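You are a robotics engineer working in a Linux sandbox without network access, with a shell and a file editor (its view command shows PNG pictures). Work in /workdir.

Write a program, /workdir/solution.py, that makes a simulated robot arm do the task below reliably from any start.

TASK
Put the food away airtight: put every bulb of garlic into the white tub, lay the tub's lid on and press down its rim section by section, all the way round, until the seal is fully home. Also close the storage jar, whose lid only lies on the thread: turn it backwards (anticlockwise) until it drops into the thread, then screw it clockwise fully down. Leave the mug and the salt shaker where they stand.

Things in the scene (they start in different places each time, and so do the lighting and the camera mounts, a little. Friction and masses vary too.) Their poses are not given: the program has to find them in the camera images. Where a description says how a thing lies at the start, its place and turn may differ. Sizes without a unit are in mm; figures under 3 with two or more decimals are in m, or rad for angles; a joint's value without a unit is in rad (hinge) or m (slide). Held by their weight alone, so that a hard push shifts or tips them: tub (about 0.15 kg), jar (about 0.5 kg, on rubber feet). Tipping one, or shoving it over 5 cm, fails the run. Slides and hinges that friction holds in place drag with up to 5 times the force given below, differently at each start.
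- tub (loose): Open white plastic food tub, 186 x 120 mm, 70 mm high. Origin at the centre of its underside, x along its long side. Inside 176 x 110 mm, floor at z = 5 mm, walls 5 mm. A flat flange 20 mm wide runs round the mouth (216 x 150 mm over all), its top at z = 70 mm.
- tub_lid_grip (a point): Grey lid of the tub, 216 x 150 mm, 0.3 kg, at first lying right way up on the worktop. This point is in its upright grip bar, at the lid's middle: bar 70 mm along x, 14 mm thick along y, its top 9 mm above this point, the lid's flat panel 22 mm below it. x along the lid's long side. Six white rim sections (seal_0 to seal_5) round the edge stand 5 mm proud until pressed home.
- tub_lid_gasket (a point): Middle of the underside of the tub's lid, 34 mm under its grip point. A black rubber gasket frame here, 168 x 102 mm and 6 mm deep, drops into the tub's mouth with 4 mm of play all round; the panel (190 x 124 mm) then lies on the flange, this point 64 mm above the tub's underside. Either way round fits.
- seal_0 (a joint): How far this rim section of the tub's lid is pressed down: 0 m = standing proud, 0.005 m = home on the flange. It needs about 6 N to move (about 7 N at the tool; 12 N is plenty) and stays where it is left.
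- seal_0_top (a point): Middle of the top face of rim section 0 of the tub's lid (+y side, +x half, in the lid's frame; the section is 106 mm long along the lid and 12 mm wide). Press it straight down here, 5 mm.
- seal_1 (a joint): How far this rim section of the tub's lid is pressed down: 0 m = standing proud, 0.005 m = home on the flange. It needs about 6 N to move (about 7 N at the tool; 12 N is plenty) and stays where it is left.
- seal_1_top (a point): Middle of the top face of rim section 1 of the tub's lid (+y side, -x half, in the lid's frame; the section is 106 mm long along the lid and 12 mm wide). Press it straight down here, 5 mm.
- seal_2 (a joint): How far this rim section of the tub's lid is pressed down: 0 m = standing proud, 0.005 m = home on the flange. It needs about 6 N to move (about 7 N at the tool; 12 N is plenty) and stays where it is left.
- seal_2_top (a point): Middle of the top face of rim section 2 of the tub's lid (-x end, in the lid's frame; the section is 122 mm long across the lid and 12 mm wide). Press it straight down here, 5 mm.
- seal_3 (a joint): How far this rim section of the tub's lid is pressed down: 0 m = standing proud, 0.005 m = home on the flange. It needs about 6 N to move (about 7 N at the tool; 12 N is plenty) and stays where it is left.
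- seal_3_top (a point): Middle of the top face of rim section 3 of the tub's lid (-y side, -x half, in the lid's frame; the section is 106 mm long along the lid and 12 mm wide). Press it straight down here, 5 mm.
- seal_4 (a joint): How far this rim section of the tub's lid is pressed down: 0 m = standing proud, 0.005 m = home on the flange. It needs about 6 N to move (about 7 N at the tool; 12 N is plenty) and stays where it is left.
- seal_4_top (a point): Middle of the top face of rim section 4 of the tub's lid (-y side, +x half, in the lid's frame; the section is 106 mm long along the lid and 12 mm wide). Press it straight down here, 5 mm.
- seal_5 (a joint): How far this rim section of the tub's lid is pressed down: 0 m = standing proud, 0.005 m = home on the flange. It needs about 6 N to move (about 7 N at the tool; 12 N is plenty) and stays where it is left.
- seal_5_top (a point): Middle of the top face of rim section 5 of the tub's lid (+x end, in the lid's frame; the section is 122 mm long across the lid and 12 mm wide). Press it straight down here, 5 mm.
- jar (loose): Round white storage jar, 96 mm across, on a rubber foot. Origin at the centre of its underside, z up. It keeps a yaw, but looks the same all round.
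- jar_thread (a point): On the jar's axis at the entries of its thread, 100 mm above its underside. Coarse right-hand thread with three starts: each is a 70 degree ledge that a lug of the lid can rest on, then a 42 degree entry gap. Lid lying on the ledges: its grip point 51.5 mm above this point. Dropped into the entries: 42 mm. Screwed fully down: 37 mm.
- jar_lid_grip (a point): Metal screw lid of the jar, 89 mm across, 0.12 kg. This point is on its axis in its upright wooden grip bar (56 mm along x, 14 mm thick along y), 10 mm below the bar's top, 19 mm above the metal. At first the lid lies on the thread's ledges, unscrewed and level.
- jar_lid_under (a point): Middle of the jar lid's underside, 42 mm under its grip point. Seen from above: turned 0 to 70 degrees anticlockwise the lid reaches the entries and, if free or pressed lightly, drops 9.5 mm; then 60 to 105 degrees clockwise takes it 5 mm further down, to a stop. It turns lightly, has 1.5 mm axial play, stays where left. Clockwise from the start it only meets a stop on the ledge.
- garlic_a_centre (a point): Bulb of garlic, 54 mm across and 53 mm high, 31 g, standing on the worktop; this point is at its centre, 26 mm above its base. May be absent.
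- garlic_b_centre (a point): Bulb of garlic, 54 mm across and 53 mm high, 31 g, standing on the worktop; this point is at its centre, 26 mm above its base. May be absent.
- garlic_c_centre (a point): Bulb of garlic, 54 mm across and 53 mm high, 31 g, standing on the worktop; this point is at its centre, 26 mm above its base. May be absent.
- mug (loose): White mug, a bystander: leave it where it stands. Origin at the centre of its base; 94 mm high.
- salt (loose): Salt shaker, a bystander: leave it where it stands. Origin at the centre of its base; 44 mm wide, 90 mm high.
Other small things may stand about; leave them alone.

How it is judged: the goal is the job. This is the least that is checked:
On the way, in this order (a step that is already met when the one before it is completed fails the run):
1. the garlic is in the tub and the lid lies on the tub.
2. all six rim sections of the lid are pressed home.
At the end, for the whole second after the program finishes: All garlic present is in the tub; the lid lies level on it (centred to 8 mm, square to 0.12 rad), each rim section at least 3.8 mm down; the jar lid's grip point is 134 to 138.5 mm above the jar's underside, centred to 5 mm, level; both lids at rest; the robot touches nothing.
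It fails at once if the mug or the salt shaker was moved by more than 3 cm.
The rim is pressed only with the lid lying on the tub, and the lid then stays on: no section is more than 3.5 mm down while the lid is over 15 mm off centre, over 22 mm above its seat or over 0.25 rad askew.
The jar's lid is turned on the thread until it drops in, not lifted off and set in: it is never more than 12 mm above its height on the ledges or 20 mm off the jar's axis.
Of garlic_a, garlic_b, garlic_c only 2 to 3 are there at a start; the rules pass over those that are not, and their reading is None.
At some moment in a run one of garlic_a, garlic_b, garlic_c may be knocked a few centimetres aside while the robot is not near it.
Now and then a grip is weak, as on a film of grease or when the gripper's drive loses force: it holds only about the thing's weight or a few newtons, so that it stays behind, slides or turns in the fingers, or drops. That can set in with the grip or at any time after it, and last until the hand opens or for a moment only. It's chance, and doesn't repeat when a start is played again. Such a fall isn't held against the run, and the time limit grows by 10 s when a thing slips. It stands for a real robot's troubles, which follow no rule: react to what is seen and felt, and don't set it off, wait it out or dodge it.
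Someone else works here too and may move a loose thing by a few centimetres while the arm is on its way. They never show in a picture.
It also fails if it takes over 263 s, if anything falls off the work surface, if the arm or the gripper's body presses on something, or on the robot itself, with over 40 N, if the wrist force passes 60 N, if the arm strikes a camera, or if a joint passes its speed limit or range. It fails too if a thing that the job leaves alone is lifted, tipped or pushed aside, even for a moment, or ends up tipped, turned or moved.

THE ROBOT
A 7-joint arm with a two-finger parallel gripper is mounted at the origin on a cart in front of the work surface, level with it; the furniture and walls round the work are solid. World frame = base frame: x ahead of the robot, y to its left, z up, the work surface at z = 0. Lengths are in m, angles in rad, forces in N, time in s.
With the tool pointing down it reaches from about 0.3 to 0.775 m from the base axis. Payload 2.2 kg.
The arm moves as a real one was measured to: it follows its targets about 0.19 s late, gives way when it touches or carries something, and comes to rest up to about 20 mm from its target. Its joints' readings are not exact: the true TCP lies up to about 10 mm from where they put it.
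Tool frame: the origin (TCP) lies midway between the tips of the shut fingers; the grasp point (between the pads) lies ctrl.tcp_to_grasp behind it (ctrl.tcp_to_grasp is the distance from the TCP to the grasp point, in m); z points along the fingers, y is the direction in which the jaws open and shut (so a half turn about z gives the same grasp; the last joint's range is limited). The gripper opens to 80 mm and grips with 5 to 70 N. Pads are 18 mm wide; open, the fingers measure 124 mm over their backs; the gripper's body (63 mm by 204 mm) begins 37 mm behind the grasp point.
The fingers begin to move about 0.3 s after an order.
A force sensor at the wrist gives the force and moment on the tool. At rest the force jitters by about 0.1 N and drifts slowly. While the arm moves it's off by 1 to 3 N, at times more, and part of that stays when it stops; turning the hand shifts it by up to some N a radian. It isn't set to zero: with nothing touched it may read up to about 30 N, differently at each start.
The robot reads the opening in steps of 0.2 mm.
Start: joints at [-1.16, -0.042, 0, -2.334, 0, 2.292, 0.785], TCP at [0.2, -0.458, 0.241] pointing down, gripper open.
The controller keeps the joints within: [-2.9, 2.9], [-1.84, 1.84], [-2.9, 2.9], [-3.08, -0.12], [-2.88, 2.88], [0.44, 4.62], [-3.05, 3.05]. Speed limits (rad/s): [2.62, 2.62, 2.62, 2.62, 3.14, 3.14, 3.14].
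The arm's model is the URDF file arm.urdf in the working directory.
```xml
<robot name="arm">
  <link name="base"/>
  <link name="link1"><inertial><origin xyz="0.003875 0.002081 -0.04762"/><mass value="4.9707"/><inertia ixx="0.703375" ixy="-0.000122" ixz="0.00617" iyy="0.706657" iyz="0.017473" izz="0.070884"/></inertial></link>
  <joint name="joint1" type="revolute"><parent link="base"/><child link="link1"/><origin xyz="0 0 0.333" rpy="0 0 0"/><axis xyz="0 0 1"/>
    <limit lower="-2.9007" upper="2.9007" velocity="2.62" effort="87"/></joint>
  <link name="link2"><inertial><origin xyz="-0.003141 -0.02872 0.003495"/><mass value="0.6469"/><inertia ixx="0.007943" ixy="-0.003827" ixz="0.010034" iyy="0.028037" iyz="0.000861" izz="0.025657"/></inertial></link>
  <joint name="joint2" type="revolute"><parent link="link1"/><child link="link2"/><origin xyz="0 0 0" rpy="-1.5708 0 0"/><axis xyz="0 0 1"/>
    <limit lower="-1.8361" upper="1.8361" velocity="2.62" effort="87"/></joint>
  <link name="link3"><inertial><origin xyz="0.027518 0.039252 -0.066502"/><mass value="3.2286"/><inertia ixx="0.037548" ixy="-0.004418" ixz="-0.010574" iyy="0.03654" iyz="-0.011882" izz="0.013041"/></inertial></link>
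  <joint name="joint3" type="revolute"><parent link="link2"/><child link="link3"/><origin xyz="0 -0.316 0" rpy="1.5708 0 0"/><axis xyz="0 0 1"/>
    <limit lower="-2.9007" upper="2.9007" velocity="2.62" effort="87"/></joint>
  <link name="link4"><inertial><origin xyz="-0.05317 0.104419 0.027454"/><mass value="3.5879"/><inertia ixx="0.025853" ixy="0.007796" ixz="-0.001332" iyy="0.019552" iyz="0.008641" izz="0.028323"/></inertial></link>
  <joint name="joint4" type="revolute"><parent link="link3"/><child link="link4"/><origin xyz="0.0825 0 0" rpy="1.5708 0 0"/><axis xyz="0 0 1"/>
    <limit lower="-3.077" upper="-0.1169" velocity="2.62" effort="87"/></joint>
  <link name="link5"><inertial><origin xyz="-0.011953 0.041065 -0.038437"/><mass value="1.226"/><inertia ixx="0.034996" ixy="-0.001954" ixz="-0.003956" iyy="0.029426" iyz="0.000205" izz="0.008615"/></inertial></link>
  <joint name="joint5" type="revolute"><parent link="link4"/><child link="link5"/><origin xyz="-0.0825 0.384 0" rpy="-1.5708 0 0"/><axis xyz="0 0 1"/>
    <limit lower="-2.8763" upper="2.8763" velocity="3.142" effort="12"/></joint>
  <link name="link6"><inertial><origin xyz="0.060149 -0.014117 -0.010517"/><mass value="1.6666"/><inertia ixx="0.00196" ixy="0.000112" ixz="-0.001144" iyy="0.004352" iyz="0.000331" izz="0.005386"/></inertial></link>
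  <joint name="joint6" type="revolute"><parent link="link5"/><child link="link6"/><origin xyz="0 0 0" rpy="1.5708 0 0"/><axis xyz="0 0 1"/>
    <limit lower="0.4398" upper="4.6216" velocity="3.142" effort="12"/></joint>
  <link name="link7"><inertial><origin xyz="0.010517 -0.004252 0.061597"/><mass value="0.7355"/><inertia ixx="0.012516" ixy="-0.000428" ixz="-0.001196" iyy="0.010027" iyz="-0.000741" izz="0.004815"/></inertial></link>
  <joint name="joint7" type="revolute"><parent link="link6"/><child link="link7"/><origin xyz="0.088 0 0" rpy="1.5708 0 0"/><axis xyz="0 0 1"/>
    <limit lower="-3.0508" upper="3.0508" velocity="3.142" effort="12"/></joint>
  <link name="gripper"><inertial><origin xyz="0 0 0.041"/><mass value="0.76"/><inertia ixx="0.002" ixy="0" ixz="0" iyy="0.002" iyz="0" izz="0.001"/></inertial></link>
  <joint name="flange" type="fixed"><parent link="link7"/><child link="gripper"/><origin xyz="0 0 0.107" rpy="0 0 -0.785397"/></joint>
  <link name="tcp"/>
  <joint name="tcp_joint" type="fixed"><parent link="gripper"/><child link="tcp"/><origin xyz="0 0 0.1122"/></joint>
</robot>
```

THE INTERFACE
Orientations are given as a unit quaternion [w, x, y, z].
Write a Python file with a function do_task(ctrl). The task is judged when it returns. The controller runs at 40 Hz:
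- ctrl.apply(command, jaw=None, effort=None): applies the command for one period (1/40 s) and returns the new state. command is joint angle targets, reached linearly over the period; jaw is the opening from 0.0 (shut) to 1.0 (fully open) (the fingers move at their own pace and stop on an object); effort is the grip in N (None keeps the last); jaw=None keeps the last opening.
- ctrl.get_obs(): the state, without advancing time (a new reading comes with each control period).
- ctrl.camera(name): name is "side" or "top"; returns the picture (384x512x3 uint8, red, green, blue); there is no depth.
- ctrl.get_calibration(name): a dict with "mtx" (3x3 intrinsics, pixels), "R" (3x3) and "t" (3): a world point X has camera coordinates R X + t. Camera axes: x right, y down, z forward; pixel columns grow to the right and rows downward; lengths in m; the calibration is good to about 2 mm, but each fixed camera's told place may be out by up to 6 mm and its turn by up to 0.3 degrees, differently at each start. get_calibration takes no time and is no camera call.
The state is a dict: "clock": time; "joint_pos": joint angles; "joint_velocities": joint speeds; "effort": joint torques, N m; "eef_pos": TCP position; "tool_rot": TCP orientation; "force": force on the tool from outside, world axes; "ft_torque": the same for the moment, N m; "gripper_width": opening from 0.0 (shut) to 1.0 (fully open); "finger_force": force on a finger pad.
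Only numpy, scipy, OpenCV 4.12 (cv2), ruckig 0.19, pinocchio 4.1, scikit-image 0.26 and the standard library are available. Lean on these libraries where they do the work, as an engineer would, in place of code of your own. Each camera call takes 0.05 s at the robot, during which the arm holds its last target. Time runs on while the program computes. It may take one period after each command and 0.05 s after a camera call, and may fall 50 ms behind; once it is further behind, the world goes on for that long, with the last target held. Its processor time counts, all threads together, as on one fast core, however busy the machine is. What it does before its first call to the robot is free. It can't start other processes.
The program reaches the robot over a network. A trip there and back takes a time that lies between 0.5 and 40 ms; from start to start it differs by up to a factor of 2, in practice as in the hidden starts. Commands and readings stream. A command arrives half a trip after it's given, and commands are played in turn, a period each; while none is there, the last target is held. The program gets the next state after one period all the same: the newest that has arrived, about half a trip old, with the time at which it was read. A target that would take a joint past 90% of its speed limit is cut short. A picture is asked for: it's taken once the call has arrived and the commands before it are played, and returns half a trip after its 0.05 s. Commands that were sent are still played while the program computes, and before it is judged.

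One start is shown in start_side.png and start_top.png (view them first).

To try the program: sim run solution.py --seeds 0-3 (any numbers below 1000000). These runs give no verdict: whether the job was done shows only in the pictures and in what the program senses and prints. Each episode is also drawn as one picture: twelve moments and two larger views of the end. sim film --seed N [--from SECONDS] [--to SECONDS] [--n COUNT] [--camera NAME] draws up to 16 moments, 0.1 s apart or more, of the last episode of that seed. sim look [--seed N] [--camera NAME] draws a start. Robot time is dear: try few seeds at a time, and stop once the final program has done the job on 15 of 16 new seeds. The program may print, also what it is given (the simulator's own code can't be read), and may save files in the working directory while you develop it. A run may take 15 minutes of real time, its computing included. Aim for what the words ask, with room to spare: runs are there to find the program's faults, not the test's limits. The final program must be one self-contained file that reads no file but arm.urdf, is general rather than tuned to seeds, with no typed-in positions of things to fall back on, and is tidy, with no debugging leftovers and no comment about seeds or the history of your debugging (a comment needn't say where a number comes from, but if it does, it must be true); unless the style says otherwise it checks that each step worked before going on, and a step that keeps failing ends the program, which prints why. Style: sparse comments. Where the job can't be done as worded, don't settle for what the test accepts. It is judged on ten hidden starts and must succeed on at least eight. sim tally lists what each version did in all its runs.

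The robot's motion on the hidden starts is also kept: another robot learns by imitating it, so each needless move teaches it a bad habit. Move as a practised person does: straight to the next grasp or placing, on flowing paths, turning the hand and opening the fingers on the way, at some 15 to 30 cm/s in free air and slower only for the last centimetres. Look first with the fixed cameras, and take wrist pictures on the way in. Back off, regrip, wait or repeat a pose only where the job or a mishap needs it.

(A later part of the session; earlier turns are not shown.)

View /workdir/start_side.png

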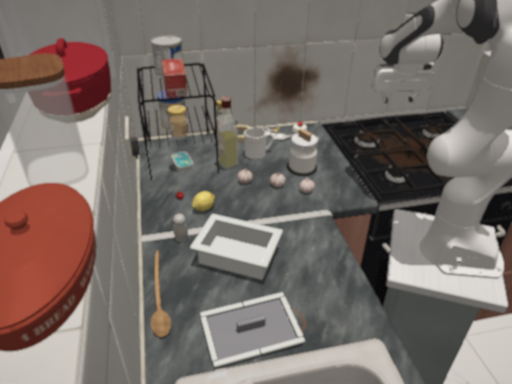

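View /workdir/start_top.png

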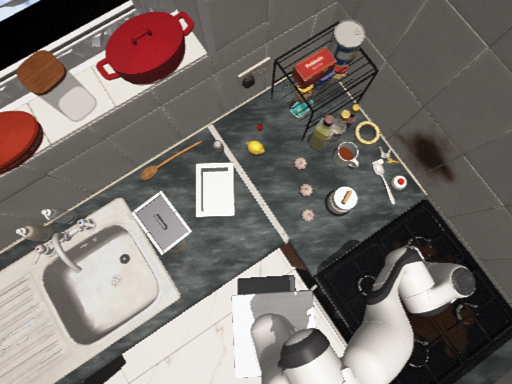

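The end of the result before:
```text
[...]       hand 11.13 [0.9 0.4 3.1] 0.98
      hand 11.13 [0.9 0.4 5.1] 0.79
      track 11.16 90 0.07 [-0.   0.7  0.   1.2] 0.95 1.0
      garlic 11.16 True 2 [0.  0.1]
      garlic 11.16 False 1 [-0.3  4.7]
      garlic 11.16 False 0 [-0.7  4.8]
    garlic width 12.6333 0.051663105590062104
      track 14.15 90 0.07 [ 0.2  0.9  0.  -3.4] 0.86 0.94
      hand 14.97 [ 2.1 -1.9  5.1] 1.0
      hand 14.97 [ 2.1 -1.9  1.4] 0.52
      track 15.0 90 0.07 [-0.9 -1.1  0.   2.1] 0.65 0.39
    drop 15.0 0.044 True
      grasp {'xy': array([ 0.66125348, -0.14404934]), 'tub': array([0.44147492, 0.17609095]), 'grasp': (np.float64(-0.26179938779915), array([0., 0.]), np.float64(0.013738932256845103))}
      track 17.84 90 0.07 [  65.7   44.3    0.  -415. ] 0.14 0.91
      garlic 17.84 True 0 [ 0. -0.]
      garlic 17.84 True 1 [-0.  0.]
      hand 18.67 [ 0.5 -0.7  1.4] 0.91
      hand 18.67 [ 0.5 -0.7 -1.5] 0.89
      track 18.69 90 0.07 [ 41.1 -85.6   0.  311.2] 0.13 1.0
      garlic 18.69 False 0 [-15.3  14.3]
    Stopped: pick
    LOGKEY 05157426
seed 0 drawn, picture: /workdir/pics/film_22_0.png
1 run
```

View /workdir/pics/film_22_0.png

```bash
cd /workdir; cat > show.py <<'E'
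import pickle,sys,numpy as np,pinocchio as pin
np.set_printoptions(precision=1,suppress=True,linewidth=220,floatmode='fixed')
d=pickle.load(open(f'logs/r{sys.argv[1]}.pkl','rb')); a,b=map(float,sys.argv[2:4]); st=int(sys.argv[4]) if len(sys.argv)>4 else 3
L=d['log']; T=np.array([l['clock'] for l in L]); REF=np.array([l['ref'] for l in L])
for i,l in enumerate(L):
    if a<=l['clock']<=b and i%st==0:
        R=pin.Quaternion(*l['tool_rot']).matrix(); p=l['eef_pos']+l['off']; r=np.array([np.interp(l['clock']-.105,T,REF[:,k]) for k in range(4)])
        print('%.2f'%l['clock'],p*1e3,'e',(p-r[:3])*1e3,'yaw %.3f %.3f'%(np.arctan2(R[1,0],R[0,0]),l['ref'][3]),'tilt',R[:2,2]*1e3,'F',l['force']-l['zero'][:3],'M',(l['ft_torque']-l['zero'][3:])*100,'w%.1f ff%.0f'%(l['gripper_width']*80,l['finger_force']),'push',l['push'] and round(l['push'],1))
E
python show.py 0 2.4 10 3; python show.py 0 14.9 20 4
```

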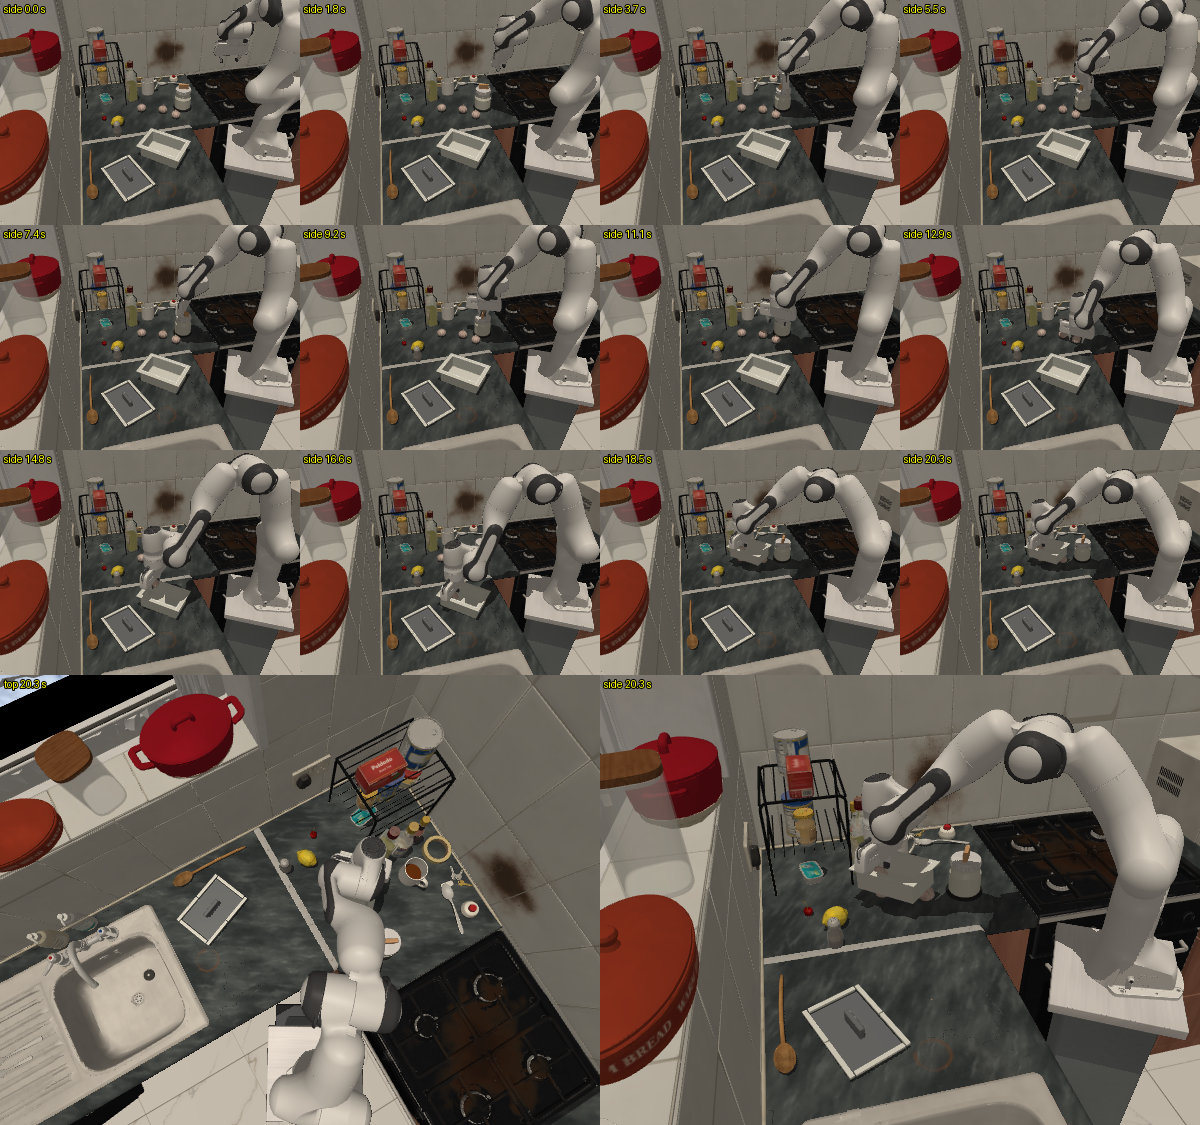

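```text
2.59 [ 432.9 -243.4  191.9] e [ 0.2  0.0 -2.1] yaw 0.078 0.080 tilt [-3.4  1.9] F [-1.0 -0.9 -2.0] M [-5.4  6.0 -1.4] w50.0 ff0 push None
2.67 [ 433.4 -243.6  190.4] e [ 0.8 -0.2 -1.4] yaw 0.078 0.084 tilt [-2.5  1.4] F [-0.2 -1.0 -1.9] M [-8.2  1.9 -1.0] w50.0 ff0 push None
2.74 [ 433.8 -243.7  191.7] e [ 1.0 -0.4  0.2] yaw 0.079 0.106 tilt [-0.4  0.2] F [-0.4 -0.8 -1.6] M [-9.5  6.7 -2.9] w50.0 ff0 push None
2.82 [ 434.2 -243.6  193.2] e [ 1.1 -0.5  2.1] yaw 0.093 0.149 tilt [ 1.9 -1.0] F [-0.5 -1.0 -0.1] M [-9.2  7.1 -4.2] w50.0 ff0 push None
2.89 [ 433.9 -243.0  191.4] e [ 0.5 -0.2  3.0] yaw 0.129 0.203 tilt [ 0.8 -0.4] F [-0.6 -2.1  1.0] M [-9.1  6.1 -4.2] w50.0 ff0 push None
2.97 [ 433.4 -242.2  185.0] e [-0.4  0.3  2.7] yaw 0.182 0.256 tilt [-1.0  0.6] F [-0.3 -0.8  0.9] M [-8.5  6.6 -2.4] w50.0 ff0 push None
3.04 [ 433.0 -241.6  175.0] e [-1.1  0.6  1.3] yaw 0.237 0.293 tilt [-2.7  1.5] F [-1.1 -1.4  0.4] M [-7.6  5.4 -2.2] w50.0 ff0 push None
3.12 [ 433.0 -241.3  164.5] e [-1.4  0.6 -0.2] yaw 0.282 0.308 tilt [-3.7  2.1] F [-0.3 -1.2 -1.5] M [-9.2  5.3  0.3] w50.0 ff0 push None
3.19 [ 433.4 -241.3  154.9] e [-1.3  0.3 -0.9] yaw 0.306 0.311 tilt [-3.8  2.1] F [-1.0 -2.1 -0.7] M [-9.2  6.1 -0.4] w50.0 ff0 push None
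3.27 [ 434.1 -241.5  146.6] e [-0.9 -0.1 -1.1] yaw 0.311 0.311 tilt [-3.4  1.9] F [-0.4 -1.5 -1.1] M [-10.7   4.1  -2.4] w50.0 ff0 push None
3.34 [ 434.8 -241.9  141.6] e [-0.2 -0.5 -0.9] yaw 0.311 0.311 tilt [-1.5  0.8] F [-2.6 -1.6  8.2] M [-14.3  47.0  -2.8] w50.0 ff6 push None
3.42 [ 435.6 -242.2  142.0] e [ 0.6 -0.8  1.3] yaw 0.311 0.311 tilt [ 1.9 -1.0] F [-1.2 -1.2  0.0] M [-3.3 10.3 -3.1] w50.0 ff0 push None
3.49 [ 435.7 -242.1  142.0] e [ 0.7 -0.8  1.5] yaw 0.311 0.311 tilt [ 2.0 -1.1] F [-1.3 -1.1 -0.3] M [-5.0 14.4 -3.2] w50.0 ff0 push None
3.57 [ 435.6 -242.1  142.0] e [ 0.6 -0.7  1.5] yaw 0.311 0.311 tilt [ 1.8 -1.0] F [-1.1 -1.5  0.1] M [-10.9   8.3  -3.0] w50.0 ff1 push None
3.64 [ 435.6 -242.1  142.0] e [ 0.6 -0.7  1.5] yaw 0.311 0.311 tilt [ 1.9 -1.1] F [-0.5 -3.3  0.7] M [-54.3  -5.3  -1.9] w46.6 ff1 push None
3.72 [ 435.7 -242.1  142.0] e [ 0.6 -0.8  1.5] yaw 0.311 0.311 tilt [ 2.1 -1.2] F [-0.5 -2.6  0.3] M [-41.1  -6.0  -2.4] w40.0 ff1 push None
3.79 [ 435.7 -242.1  142.0] e [ 0.6 -0.8  1.5] yaw 0.311 0.311 tilt [ 2.1 -1.2] F [-0.6 -2.1 -0.2] M [-24.7  -0.3  -3.1] w32.7 ff0 push None
3.87 [ 435.6 -242.1  141.9] e [ 0.6 -0.8  1.4] yaw 0.311 0.311 tilt [ 2.0 -1.1] F [-0.2 -3.6  0.3] M [-66.9 -10.5  -3.7] w25.3 ff2 push None
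3.94 [ 436.4 -243.1  142.5] e [ 1.4 -1.8  2.0] yaw 0.310 0.311 tilt [ 6.1 -3.6] F [-0.2 -5.0  2.9] M [-102.8  -16.3   -3.2] w17.8 ff3 push None
4.02 [ 436.7 -243.9  142.8] e [ 1.7 -2.5  2.3] yaw 0.309 0.311 tilt [ 7.7 -4.7] F [ 0.4 -3.2 -0.8] M [-58.5 -32.2  -2.4] w13.9 ff29 push None
4.09 [ 436.7 -243.8  142.7] e [ 1.6 -2.5  2.2] yaw 0.309 0.311 tilt [ 7.6 -4.6] F [ 1.0 -3.6 -0.3] M [-66.4 -40.7   0.5] w13.9 ff29 push None
4.33 [ 436.1 -242.8  142.1] e [ 1.1 -1.4  1.1] yaw 0.309 0.311 tilt [ 7.6 -4.6] F [ 1.0 -3.6 -0.2] M [-65.8 -41.3   0.7] w13.9 ff29 push 3.5
4.41 [ 436.0 -242.6  141.9] e [ 1.0 -1.2 -0.2] yaw 0.309 0.311 tilt [ 7.5 -4.5] F [ 1.0 -3.5  0.4] M [-66.9 -41.3   0.4] w13.9 ff29 push 3.5
4.48 [ 435.9 -242.5  141.5] e [ 0.9 -1.1 -0.5] yaw 0.309 0.311 tilt [ 6.9 -4.2] F [ 1.6 -4.5  2.2] M [-86.7 -59.0  -1.9] w13.9 ff29 push 3.5
4.56 [ 436.1 -242.6  141.4] e [ 1.1 -1.2 -0.4] yaw 0.309 0.311 tilt [ 7.0 -4.2] F [ 1.5 -4.4  2.3] M [-87.6 -49.3  -1.4] w13.9 ff29 push 3.5
4.63 [ 436.4 -242.7  141.3] e [ 1.4 -1.3 -0.2] yaw 0.309 0.311 tilt [ 7.0 -4.3] F [ 1.1 -4.8  2.6] M [-88.8 -40.9  -1.8] w13.9 ff29 push 3.5
4.71 [ 436.4 -242.7  141.3] e [ 1.4 -1.3 -0.1] yaw 0.309 0.311 tilt [ 7.0 -4.3] F [ 0.8 -4.9  2.9] M [-89.2 -38.7  -1.2] w13.9 ff29 push 3.5
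4.78 [ 436.4 -242.7  141.3] e [ 1.4 -1.3 -0.0] yaw 0.309 0.311 tilt [ 7.0 -4.3] F [ 0.9 -4.8  2.6] M [-89.3 -39.8  -1.4] w13.9 ff29 push 3.5
4.86 [ 436.4 -242.7  141.3] e [ 1.4 -1.3 -0.0] yaw 0.309 0.313 tilt [ 7.0 -4.3] F [ 0.8 -4.8  2.7] M [-88.9 -39.7  -0.5] w13.9 ff29 push 3.5
4.93 [ 436.4 -242.7  141.3] e [ 1.4 -1.3 -0.0] yaw 0.309 0.328 tilt [ 7.0 -4.2] F [ 1.0 -4.7  2.9] M [-89.1 -40.8  -2.0] w13.9 ff29 push 3.5
5.01 [ 436.3 -242.7  141.3] e [ 1.3 -1.3 -0.0] yaw 0.318 0.362 tilt [ 6.8 -4.2] F [ 1.4 -5.0  2.7] M [-85.9 -41.8  -9.5] w14.1 ff29 push 3.5
5.08 [ 436.0 -242.3  141.1] e [ 1.0 -1.0 -0.2] yaw 0.345 0.406 tilt [ 5.1 -3.1] F [ 1.7 -2.9  1.2] M [-35.4 -52.4 -10.1] w13.9 ff29 push 3.5
5.16 [ 435.9 -241.8  141.0] e [ 0.9 -0.4 -0.3] yaw 0.388 0.451 tilt [ 3.7 -2.2] F [ 0.3 -4.2  2.4] M [-56.0 -38.1 -11.6] w14.1 ff29 push 3.5
5.23 [ 435.8 -241.8  140.9] e [ 0.8 -0.4 -0.2] yaw 0.432 0.496 tilt [ 3.3 -2.0] F [ 1.5 -3.8  4.1] M [-41.0 -37.9 -11.0] w14.1 ff29 push 3.5
5.31 [ 435.7 -241.6  140.5] e [ 0.7 -0.3 -0.4] yaw 0.477 0.541 tilt [ 2.6 -1.6] F [ 2.4 -3.6  2.2] M [-39.9 -57.0  -7.4] w13.9 ff29 push 3.5
5.38 [ 435.6 -241.4  140.1] e [ 0.6 -0.1 -0.7] yaw 0.523 0.586 tilt [ 1.8 -1.1] F [ 1.8 -2.8  0.6] M [-45.1 -64.7  -5.1] w13.9 ff29 push 3.5
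5.46 [ 435.2 -241.2  139.0] e [ 0.2  0.2 -1.4] yaw 0.570 0.631 tilt [-0.1 -0.0] F [ 1.1 -3.9  0.1] M [-50.2 -58.8  -2.5] w13.9 ff29 push 3.5
5.53 [ 434.3 -240.7  136.2] e [-0.7  0.7 -3.8] yaw 0.615 0.676 tilt [-5.0  2.7] F [ 1.8 -3.5 -0.3] M [-41.3 -57.8  -4.2] w13.9 ff29 push 3.5
5.61 [ 433.5 -240.3  132.7] e [-1.5  1.1 -5.7] yaw 0.660 0.720 tilt [-8.9  4.9] F [ 1.6 -2.9 -0.5] M [-41.2 -58.8  -4.0] w13.9 ff29 push 3.5
5.68 [ 434.2 -240.4  131.1] e [-0.8  1.0 -4.2] yaw 0.704 0.756 tilt [-6.8  3.8] F [-0.6 -1.6  8.6] M [-12.5   6.0 -14.5] w14.1 ff29 push 3.5
5.76 [ 434.4 -240.5  131.2] e [-0.6  0.9 -0.7] yaw 0.744 0.771 tilt [-5.8  3.2] F [-0.9 -3.0  7.7] M [-15.0   6.9 -10.7] w14.1 ff29 push 3.5
5.83 [ 434.4 -240.5  131.2] e [-0.6  0.9  0.1] yaw 0.769 0.759 tilt [-5.5  3.1] F [-0.9 -2.7  7.3] M [-15.4   4.5  -8.7] w14.1 ff29 push 3.5
5.91 [ 434.4 -240.5  131.2] e [-0.6  0.9  0.1] yaw 0.770 0.726 tilt [-5.4  3.0] F [-0.7 -2.5  6.6] M [-12.0  -0.4  -2.2] w13.9 ff29 push 3.5
5.98 [ 434.5 -240.5  131.3] e [-0.6  0.9  0.1] yaw 0.749 0.686 tilt [-5.4  3.0] F [-0.2 -1.7  6.4] M [ 0.3 -8.3  5.9] w13.9 ff29 push 3.5
6.06 [ 434.5 -240.5  131.3] e [-0.5  0.8  0.1] yaw 0.713 0.652 tilt [-5.2  2.9] F [-0.3 -1.6  5.5] M [ 2.0 -7.7  4.6] w13.9 ff29 push 3.5
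6.13 [ 434.6 -240.6  131.3] e [-0.4  0.8  0.1] yaw 0.675 0.634 tilt [-4.8  2.7] F [-1.0 -1.8  4.8] M [ 0.7 -7.3  2.5] w13.9 ff29 push 3.5
6.21 [ 434.6 -240.6  131.4] e [-0.4  0.8  0.1] yaw 0.648 0.630 tilt [-4.4  2.4] F [-1.0 -1.9  4.7] M [-1.1 -5.3  0.1] w13.9 ff29 push 3.5
6.28 [ 434.7 -240.6  131.4] e [-0.3  0.7  0.0] yaw 0.640 0.629 tilt [-4.0  2.2] F [-1.1 -1.7  4.5] M [-0.2 -1.7  1.8] w13.9 ff29 push 3.5
6.36 [ 434.7 -240.7  131.4] e [-0.3  0.7  0.0] yaw 0.640 0.617 tilt [-3.9  2.2] F [-0.9 -1.7  4.5] M [0.4 0.2 2.8] w13.9 ff29 push 3.5
6.43 [ 434.8 -240.7  131.4] e [-0.3  0.7  0.0] yaw 0.634 0.584 tilt [-3.8  2.1] F [-1.0 -1.8  4.1] M [-1.9 -4.4  3.5] w13.9 ff29 push 3.5
6.51 [ 434.8 -240.7  131.4] e [-0.2  0.7  0.0] yaw 0.610 0.531 tilt [-3.5  1.9] F [-1.7 -2.1  3.5] M [-2.5 -6.2  6.0] w13.9 ff29 push 3.5
6.58 [ 434.9 -240.7  131.4] e [-0.2  0.6  0.0] yaw 0.562 0.471 tilt [-3.3  1.8] F [-1.2 -2.0  3.5] M [ 0.8 -6.6  3.9] w13.9 ff29 push 3.5
6.66 [ 434.8 -240.7  131.4] e [-0.2  0.7 -0.0] yaw 0.503 0.411 tilt [-3.1  1.7] F [ 0.3 -1.4  3.7] M [-0.5 -4.7  2.8] w13.9 ff29 push 3.5
6.73 [ 434.8 -240.7  131.3] e [-0.2  0.7 -0.1] yaw 0.442 0.351 tilt [-2.8  1.5] F [-0.4 -2.4  2.2] M [-16.7 -15.7   3.2] w13.9 ff29 push 3.5
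6.81 [ 434.9 -240.8  131.2] e [-0.1  0.6 -0.2] yaw 0.382 0.291 tilt [-1.4  0.8] F [ 1.0 -3.5  0.1] M [-36.1 -36.7   3.6] w13.9 ff29 push 3.5
6.88 [ 435.1 -240.9  130.7] e [ 0.1  0.5 -0.5] yaw 0.322 0.231 tilt [-0.2  0.1] F [ 0.2 -2.9  3.4] M [-39.1 -16.9   2.9] w13.9 ff29 push 3.5
6.96 [ 435.2 -241.0  130.2] e [ 0.2  0.4 -0.9] yaw 0.262 0.171 tilt [ 0.3 -0.2] F [-0.4 -3.1  3.8] M [-45.4 -20.2  -6.5] w13.9 ff29 push 3.5
7.03 [ 435.5 -241.1  130.1] e [ 0.5  0.3 -0.4] yaw 0.202 0.111 tilt [ 1.4 -0.8] F [ 0.6 -3.0  2.5] M [-27.6 -27.2   3.7] w13.8 ff29 push 3.5
7.11 [ 435.5 -241.1  130.1] e [ 0.5  0.3 -0.0] yaw 0.142 0.051 tilt [ 1.3 -0.7] F [ 1.7 -2.7  0.8] M [-53.8 -61.8   5.3] w13.8 ff29 push 3.5
7.18 [ 435.4 -241.1  129.8] e [ 0.4  0.3 -0.3] yaw 0.081 -0.009 tilt [ 0.9 -0.5] F [ 0.7 -3.0  1.6] M [-64.5 -42.3   5.7] w13.8 ff29 push 3.5
7.26 [ 435.3 -241.2  129.3] e [ 0.3  0.2 -0.8] yaw 0.021 -0.069 tilt [ 0.9 -0.5] F [ 0.3 -2.7  2.8] M [-61.1 -32.2   7.7] w13.8 ff29 push 3.5
7.33 [ 435.3 -241.5  128.8] e [ 0.3 -0.1 -0.9] yaw -0.039 -0.129 tilt [ 1.4 -0.8] F [ 1.4 -3.5  2.6] M [-62.6 -39.9   6.1] w13.8 ff29 push 3.5
7.41 [ 435.4 -241.7  128.4] e [ 0.4 -0.3 -0.7] yaw -0.100 -0.189 tilt [ 1.9 -1.1] F [ 2.0 -3.2  3.8] M [-78.0 -71.4   9.2] w13.8 ff30 push 3.5
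7.48 [ 435.4 -241.7  128.4] e [ 0.4 -0.3 -0.2] yaw -0.159 -0.249 tilt [ 1.9 -1.1] F [ 1.5 -3.0  2.1] M [-74.4 -47.8   8.4] w13.8 ff30 push 3.5
7.56 [ 435.4 -241.7  128.3] e [ 0.4 -0.4 -0.1] yaw -0.220 -0.309 tilt [ 1.7 -1.0] F [ 1.4 -2.7  0.2] M [-66.0 -29.9   5.2] w13.8 ff30 push 3.5
7.63 [ 435.2 -241.7  127.9] e [ 0.2 -0.3 -0.5] yaw -0.281 -0.369 tilt [ 0.9 -0.6] F [ 1.5 -3.6  2.4] M [-81.4 -50.0   8.1] w13.8 ff30 push 3.5
7.71 [ 435.2 -241.9  127.5] e [ 0.2 -0.5 -0.8] yaw -0.341 -0.429 tilt [ 1.3 -0.8] F [ 0.5 -2.8  3.5] M [-83.7 -26.1  11.0] w13.8 ff30 push 3.5
7.78 [ 435.1 -242.2  126.8] e [ 0.1 -0.8 -1.0] yaw -0.401 -0.489 tilt [ 1.3 -1.0] F [ 2.5 -3.3  2.4] M [-90.7 -50.7   7.8] w13.8 ff30 push 3.5
7.86 [ 435.1 -242.3  126.7] e [ 0.1 -0.9 -0.6] yaw -0.461 -0.549 tilt [ 1.3 -1.0] F [ 2.2 -3.6  4.9] M [-95.6 -46.1  13.8] w13.8 ff30 push 3.5
7.93 [ 435.0 -242.3  126.6] e [ 0.0 -0.9 -0.0] yaw -0.521 -0.609 tilt [ 1.2 -1.0] F [ 1.0 -2.5  2.9] M [-92.4 -22.7   8.9] w13.8 ff30 push 3.5
8.01 [ 434.8 -242.2  126.4] e [-0.2 -0.8 -0.3] yaw -0.582 -0.669 tilt [ 0.7 -0.7] F [ 0.9 -3.5  2.5] M [-82.0 -26.6  12.5] w13.8 ff30 push 3.5
8.08 [ 434.8 -242.2  126.4] e [-0.2 -0.8 -0.2] yaw -0.642 -0.729 tilt [ 0.7 -0.7] F [ 1.0 -2.7  3.4] M [-84.5 -14.1  14.4] w13.8 ff30 push 3.5
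8.16 [ 434.7 -242.2  126.2] e [-0.3 -0.9 -0.2] yaw -0.701 -0.789 tilt [ 0.3 -0.5] F [-0.3 -2.9  5.5] M [-76.4  -5.8  23.5] w13.8 ff30 push 3.5
8.23 [ 434.7 -242.2  126.2] e [-0.3 -0.9 -0.1] yaw -0.759 -0.849 tilt [ 0.3 -0.5] F [ 0.8 -1.8  5.8] M [-58.9 -16.2  24.7] w13.8 ff30 push 3.5
8.31 [ 434.7 -242.2  126.2] e [-0.3 -0.9  0.0] yaw -0.818 -0.909 tilt [ 0.3 -0.5] F [ 0.6 -1.1  5.7] M [-31.5  -6.7  26.8] w13.8 ff30 push 3.5
8.38 [ 434.7 -242.2  126.2] e [-0.3 -0.9  0.0] yaw -0.878 -0.969 tilt [ 0.3 -0.5] F [ 0.6 -0.5  6.5] M [-19.3  -9.4  27.9] w13.8 ff30 push 3.5
8.46 [ 434.8 -242.2  126.2] e [-0.3 -0.9  0.0] yaw -0.938 -1.029 tilt [ 0.4 -0.5] F [ 0.6 -0.1  6.0] M [-19.4  -9.0  27.5] w13.8 ff30 push 3.5
8.53 [ 434.8 -242.2  126.3] e [-0.2 -0.9  0.1] yaw -0.998 -1.089 tilt [ 0.5 -0.6] F [1.1 0.4 5.0] M [-17.4  -8.2  27.7] w13.8 ff30 push 3.5
8.61 [ 434.8 -242.2  126.3] e [-0.2 -0.8  0.1] yaw -1.059 -1.149 tilt [ 0.6 -0.6] F [ 1.2 -0.9  4.2] M [-17.7  -5.8  27.4] w13.8 ff30 push 3.5
8.68 [ 434.8 -242.2  126.3] e [-0.2 -0.8  0.1] yaw -1.119 -1.209 tilt [ 0.6 -0.6] F [ 1.5 -0.6  4.5] M [-17.7  -4.5  26.6] w13.8 ff30 push 3.5
8.76 [ 434.8 -242.2  126.4] e [-0.2 -0.8  0.0] yaw -1.180 -1.269 tilt [ 0.6 -0.6] F [2.6 0.3 5.3] M [-17.8  -2.5  27.9] w13.8 ff30 push 3.5
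8.83 [ 434.8 -242.2  126.4] e [-0.2 -0.8  0.0] yaw -1.240 -1.329 tilt [ 0.6 -0.6] F [ 1.3 -0.0  4.5] M [-18.3   1.1  28.2] w13.8 ff30 push 3.5
8.91 [ 434.8 -242.2  126.4] e [-0.2 -0.8  0.1] yaw -1.300 -1.389 tilt [ 0.4 -0.5] F [ 1.6 -0.9  4.5] M [-18.3  -1.1  26.7] w13.8 ff30 push 3.5
8.98 [ 434.7 -242.1  126.4] e [-0.3 -0.8  0.1] yaw -1.360 -1.448 tilt [ 0.2 -0.4] F [ 1.4 -0.6  5.3] M [-15.9   3.1  27.6] w13.8 ff30 push 3.5
9.06 [ 434.8 -242.1  126.4] e [-0.3 -0.7  0.0] yaw -1.420 -1.498 tilt [ 0.2 -0.4] F [ 1.1 -0.7  4.9] M [-14.2   4.2  28.0] w13.8 ff30 push 3.5
9.13 [ 434.8 -242.1  126.5] e [-0.2 -0.7  0.0] yaw -1.476 -1.527 tilt [ 0.2 -0.4] F [ 2.2 -0.9  4.8] M [-16.7   4.4  26.4] w13.8 ff30 push 3.5
9.21 [ 434.7 -241.9  126.5] e [-0.3 -0.5  0.1] yaw -1.516 -1.535 tilt [-0.3 -0.1] F [ 1.6 -1.4  3.1] M [-20.8   3.3  24.1] w13.8 ff30 push 3.5
9.28 [ 434.7 -241.9  126.5] e [-0.3 -0.5  0.0] yaw -1.531 -1.528 tilt [-0.4  0.0] F [ 2.0 -0.7  3.9] M [-17.8   7.1  25.7] w13.8 ff30 push None
9.36 [ 434.7 -241.9  126.5] e [-0.3 -0.5  0.0] yaw -1.533 -1.528 tilt [-0.4  0.0] F [ 1.9 -0.5  3.8] M [-16.8   6.6  28.1] w13.8 ff30 push None
9.43 [ 434.8 -241.8  126.6] e [-0.2 -0.5  0.1] yaw -1.531 -1.528 tilt [-0.2 -0.1] F [ 1.8 -1.1  2.5] M [-23.9  12.7  25.7] w13.8 ff30 push None
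9.51 [ 434.8 -241.8  126.6] e [-0.2 -0.5  0.1] yaw -1.531 -1.528 tilt [-0.2 -0.1] F [ 1.5 -1.0  2.4] M [-26.6  18.9  25.8] w13.8 ff30 push None
9.58 [ 434.8 -241.8  126.6] e [-0.2 -0.5  0.1] yaw -1.531 -1.528 tilt [-0.2 -0.1] F [ 1.5 -1.1  2.5] M [-27.2  19.8  25.3] w13.8 ff30 push None
9.66 [ 434.6 -241.7  126.5] e [-0.4 -0.3 -0.1] yaw -1.531 -1.528 tilt [-0.5  0.2] F [ 2.4 -0.4 -0.7] M [9.8 0.6 3.5] w17.1 ff0 push None
9.73 [ 434.6 -241.5  126.4] e [-0.4 -0.1 -0.1] yaw -1.531 -1.528 tilt [-0.7  0.3] F [ 2.3 -0.3 -0.7] M [5.8 1.5 4.8] w23.8 ff0 push None
9.81 [ 434.7 -241.4  126.4] e [-0.3 -0.0 -0.1] yaw -1.531 -1.528 tilt [-0.7  0.3] F [ 2.1 -0.4 -0.5] M [5.5 4.1 5.6] w31.0 ff0 push None
9.88 [ 434.6 -241.3  126.5] e [-0.4  0.0 -0.7] yaw -1.531 -1.528 tilt [-1.1  0.6] F [ 2.3 -0.6 -1.4] M [ 5.0 -1.7  4.7] w38.5 ff0 push None
9.96 [ 434.2 -241.1  128.7] e [-0.9  0.3 -1.8] yaw -1.531 -1.528 tilt [-2.8  1.5] F [ 2.0 -0.2 -2.6] M [ 4.8 -1.4  5.0] w45.9 ff0 push None
15.05 [497.2 164.6 106.7] e [ 0.9 -1.8 -3.3] yaw -0.201 -0.198 tilt [ 0.0 -0.1] F [-0.2 -0.9  0.1] M [-10.4   0.8  -1.7] w51.7 ff25 push None
15.15 [497.7 164.8 108.0] e [ 1.4 -1.5 -1.9] yaw -0.200 -0.197 tilt [2.0 0.5] F [-0.5 -0.4  0.2] M [-11.8   1.7  -1.2] w51.7 ff25 push None
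15.25 [496.3 164.9 107.1] e [ 0.7 -0.6 -0.4] yaw -0.199 -0.197 tilt [-0.4 -0.3] F [-0.0 -0.5  0.9] M [-14.0   4.5  -2.1] w51.7 ff25 push None
15.35 [494.9 165.4  99.6] e [-0.6  0.0  0.9] yaw -0.197 -0.197 tilt [-3.4 -1.3] F [ 0.5 -1.1  0.5] M [-8.9  0.7 -1.8] w51.7 ff25 push None
15.45 [493.9 165.5  85.1] e [-1.5  0.1  0.3] yaw -0.196 -0.197 tilt [-4.2 -1.6] F [ 0.6 -0.2  0.9] M [-11.9   1.3  -2.2] w51.7 ff25 push None
15.55 [493.7 165.4  69.2] e [-1.8  0.0 -0.6] yaw -0.196 -0.197 tilt [-4.0 -1.6] F [-0.2 -1.9 -0.5] M [-12.4   1.7  -1.6] w51.7 ff25 push None
15.65 [494.0 165.5  54.2] e [-1.5  0.1 -0.7] yaw -0.196 -0.197 tilt [-3.4 -1.4] F [ 0.9 -1.9 -0.6] M [-9.6  2.1 -2.2] w51.7 ff25 push None
15.75 [494.6 165.7  41.5] e [-0.8  0.3 -0.8] yaw -0.196 -0.197 tilt [-2.6 -1.1] F [ 0.9 -1.0 -1.1] M [-9.7  1.4 -1.4] w51.7 ff25 push None
15.85 [495.3 165.9  35.5] e [-0.2  0.5 -0.7] yaw -0.196 -0.197 tilt [-1.3 -0.7] F [ 0.1 -0.7 -1.0] M [-11.5   1.2  -2.0] w51.7 ff25 push None
15.95 [495.6 166.0  35.2] e [0.2 0.7 0.0] yaw -0.196 -0.197 tilt [-0.1 -0.3] F [ 0.1 -0.5  0.0] M [-9.6 -0.6 -1.6] w51.7 ff25 push None
16.05 [495.6 166.0  35.2] e [0.2 0.7 0.0] yaw -0.196 -0.197 tilt [-0.1 -0.3] F [-0.3 -0.6 -0.2] M [-9.7  4.0 -2.3] w51.7 ff25 push None
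16.15 [495.6 166.0  35.2] e [0.2 0.7 0.0] yaw -0.196 -0.197 tilt [-0.1 -0.3] F [ 0.0 -0.6  0.0] M [-10.1   0.7  -2.2] w51.7 ff25 push None
16.25 [495.6 166.0  35.2] e [0.2 0.7 0.0] yaw -0.196 -0.197 tilt [-0.1 -0.3] F [ 0.0 -0.7  0.2] M [-10.5   1.3  -2.1] w53.3 ff0 push None
16.35 [495.6 166.0  35.2] e [0.2 0.7 0.0] yaw -0.196 -0.197 tilt [-0.1 -0.3] F [-0.2 -0.8  0.2] M [-11.0   6.2   1.0] w59.5 ff1 push None
16.45 [495.6 166.0  35.2] e [ 0.2  0.7 -0.1] yaw -0.196 -0.197 tilt [-0.1 -0.3] F [-0.1 -0.5 -0.1] M [-8.6  0.1 -3.0] w59.8 ff25 push None
16.55 [495.7 166.1  36.2] e [ 0.3  0.7 -1.5] yaw -0.196 -0.197 tilt [ 0.6 -0.0] F [-0.4 -0.5 -2.4] M [-11.5  -0.7  -2.5] w59.8 ff25 push None
16.65 [496.0 166.1  43.0] e [ 0.6  0.8 -3.7] yaw -0.196 -0.197 tilt [1.6 0.3] F [-0.1 -0.9 -3.0] M [-11.4  -5.2  -2.8] w59.8 ff25 push None
16.75 [496.4 166.3  58.4] e [ 0.9  0.9 -4.3] yaw -0.196 -0.197 tilt [2.1 0.5] F [-0.3 -0.5 -2.2] M [-11.3  -6.8  -2.5] w59.8 ff25 push None
16.85 [496.6 166.4  78.8] e [ 1.2  1.1 -3.1] yaw -0.196 -0.197 tilt [2.2 0.5] F [ 0.6 -1.3 -1.0] M [-12.3  -6.1  -2.6] w59.8 ff25 push None
16.95 [497.1 164.9  97.8] e [ 0.5  1.8 -1.6] yaw -0.198 -0.199 tilt [1.9 0.5] F [-0.3 -0.4 -0.7] M [-0.7  0.1 -2.9] w59.8 ff25 push None
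17.05 [499.9 157.4 109.8] e [-0.9  2.2 -0.9] yaw -0.200 -0.202 tilt [1.1 0.2] F [-0.2 -0.1  0.4] M [ 2.8  2.7 -2.9] w59.8 ff25 push None
17.15 [506.4 141.9 113.1] e [-2.4  1.6 -1.6] yaw -0.204 -0.207 tilt [-0.5 -0.3] F [-1.2  1.5  0.2] M [-1.1  5.2 -2.2] w59.8 ff25 push None
17.25 [517.3 119.6 112.6] e [-2.9  0.6 -2.4] yaw -0.208 -0.212 tilt [-0.9 -0.4] F [-0.7 -0.5 -1.0] M [-7.8 -0.5 -2.3] w59.8 ff25 push None
17.35 [531.1  94.5 112.4] e [-2.2 -0.1 -2.6] yaw -0.213 -0.217 tilt [-0.3 -0.3] F [-0.2 -1.1 -2.8] M [-15.9  -6.7  -2.3] w59.8 ff25 push None
17.45 [545.1  69.9 112.9] e [-1.5  0.0 -2.1] yaw -0.218 -0.222 tilt [ 0.4 -0.2] F [-0.3 -0.7 -2.8] M [-16.3  -6.3  -1.8] w59.8 ff25 push None
17.55 [558.6  46.0 113.5] e [-1.2  0.7 -1.5] yaw -0.222 -0.227 tilt [ 0.9 -0.1] F [ 0.1  0.8 -3.3] M [-13.8  -6.3  -1.4] w59.8 ff25 push None
17.65 [571.7  21.8 113.8] e [-1.3  1.2 -1.2] yaw -0.227 -0.233 tilt [ 1.2 -0.2] F [ 0.3  1.0 -2.3] M [-14.0  -5.2  -2.6] w59.8 ff25 push None
17.97 [611.4 -56.2 112.6] e [  2.8 -10.1  -2.4] yaw -0.244 -0.245 tilt [ 1.4 -0.6] F [ 0.8 -0.8 -0.3] M [-35.2 -16.2  -0.7] w59.8 ff25 push None
18.07 [619.7 -72.2 111.4] e [-5.5  6.0 -3.6] yaw -0.246 -0.248 tilt [ 0.0 -0.5] F [-2.0  1.9 -2.1] M [ 0.7 14.4 -1.8] w59.8 ff25 push None
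18.17 [633.5 -93.2 112.7] e [-4.4  9.1 -2.3] yaw -0.246 -0.252 tilt [-0.6 -0.5] F [-0.2 -0.5 -2.6] M [-8.0 -5.3 -2.1] w59.8 ff25 push None
18.27 [ 647.5 -117.7  113.5] e [-1.5  4.8 -0.1] yaw -0.248 -0.255 tilt [ 1.1 -0.8] F [ 0.9 -2.1 -0.8] M [-26.0 -15.9  -0.4] w59.8 ff25 push None
18.37 [ 656.0 -137.3  107.4] e [-0.7 -1.3  0.3] yaw -0.254 -0.259 tilt [ 0.7 -0.8] F [ 1.5 -2.5  1.2] M [-35.2 -15.1  -1.0] w59.8 ff25 push None
18.47 [ 658.5 -146.8   95.0] e [-2.0 -4.2 -2.2] yaw -0.259 -0.262 tilt [-4.6  0.4] F [ 0.6 -2.2 -2.5] M [-36.4  -9.3  -0.2] w59.8 ff25 push None
18.74 [ 661.0 -144.1   87.5] e [-0.2 -0.1  2.4] yaw -0.256 -0.262 tilt [ 2.3 -1.1] F [-0.9  0.5  2.0] M [ 2.8 22.7  1.3] w59.8 ff25 push None
18.84 [ 660.9 -143.9   87.1] e [-0.3  0.2  2.2] yaw -0.256 -0.262 tilt [ 2.4 -1.1] F [-1.0  0.5  2.6] M [-1.8 24.1  0.7] w59.8 ff25 push None
18.94 [ 661.3 -144.3   86.4] e [ 0.0 -0.3  3.9] yaw -0.257 -0.262 tilt [ 2.4 -1.1] F [-2.0  0.2  9.3] M [-5.9 53.6 -2.8] w59.8 ff25 push None
```

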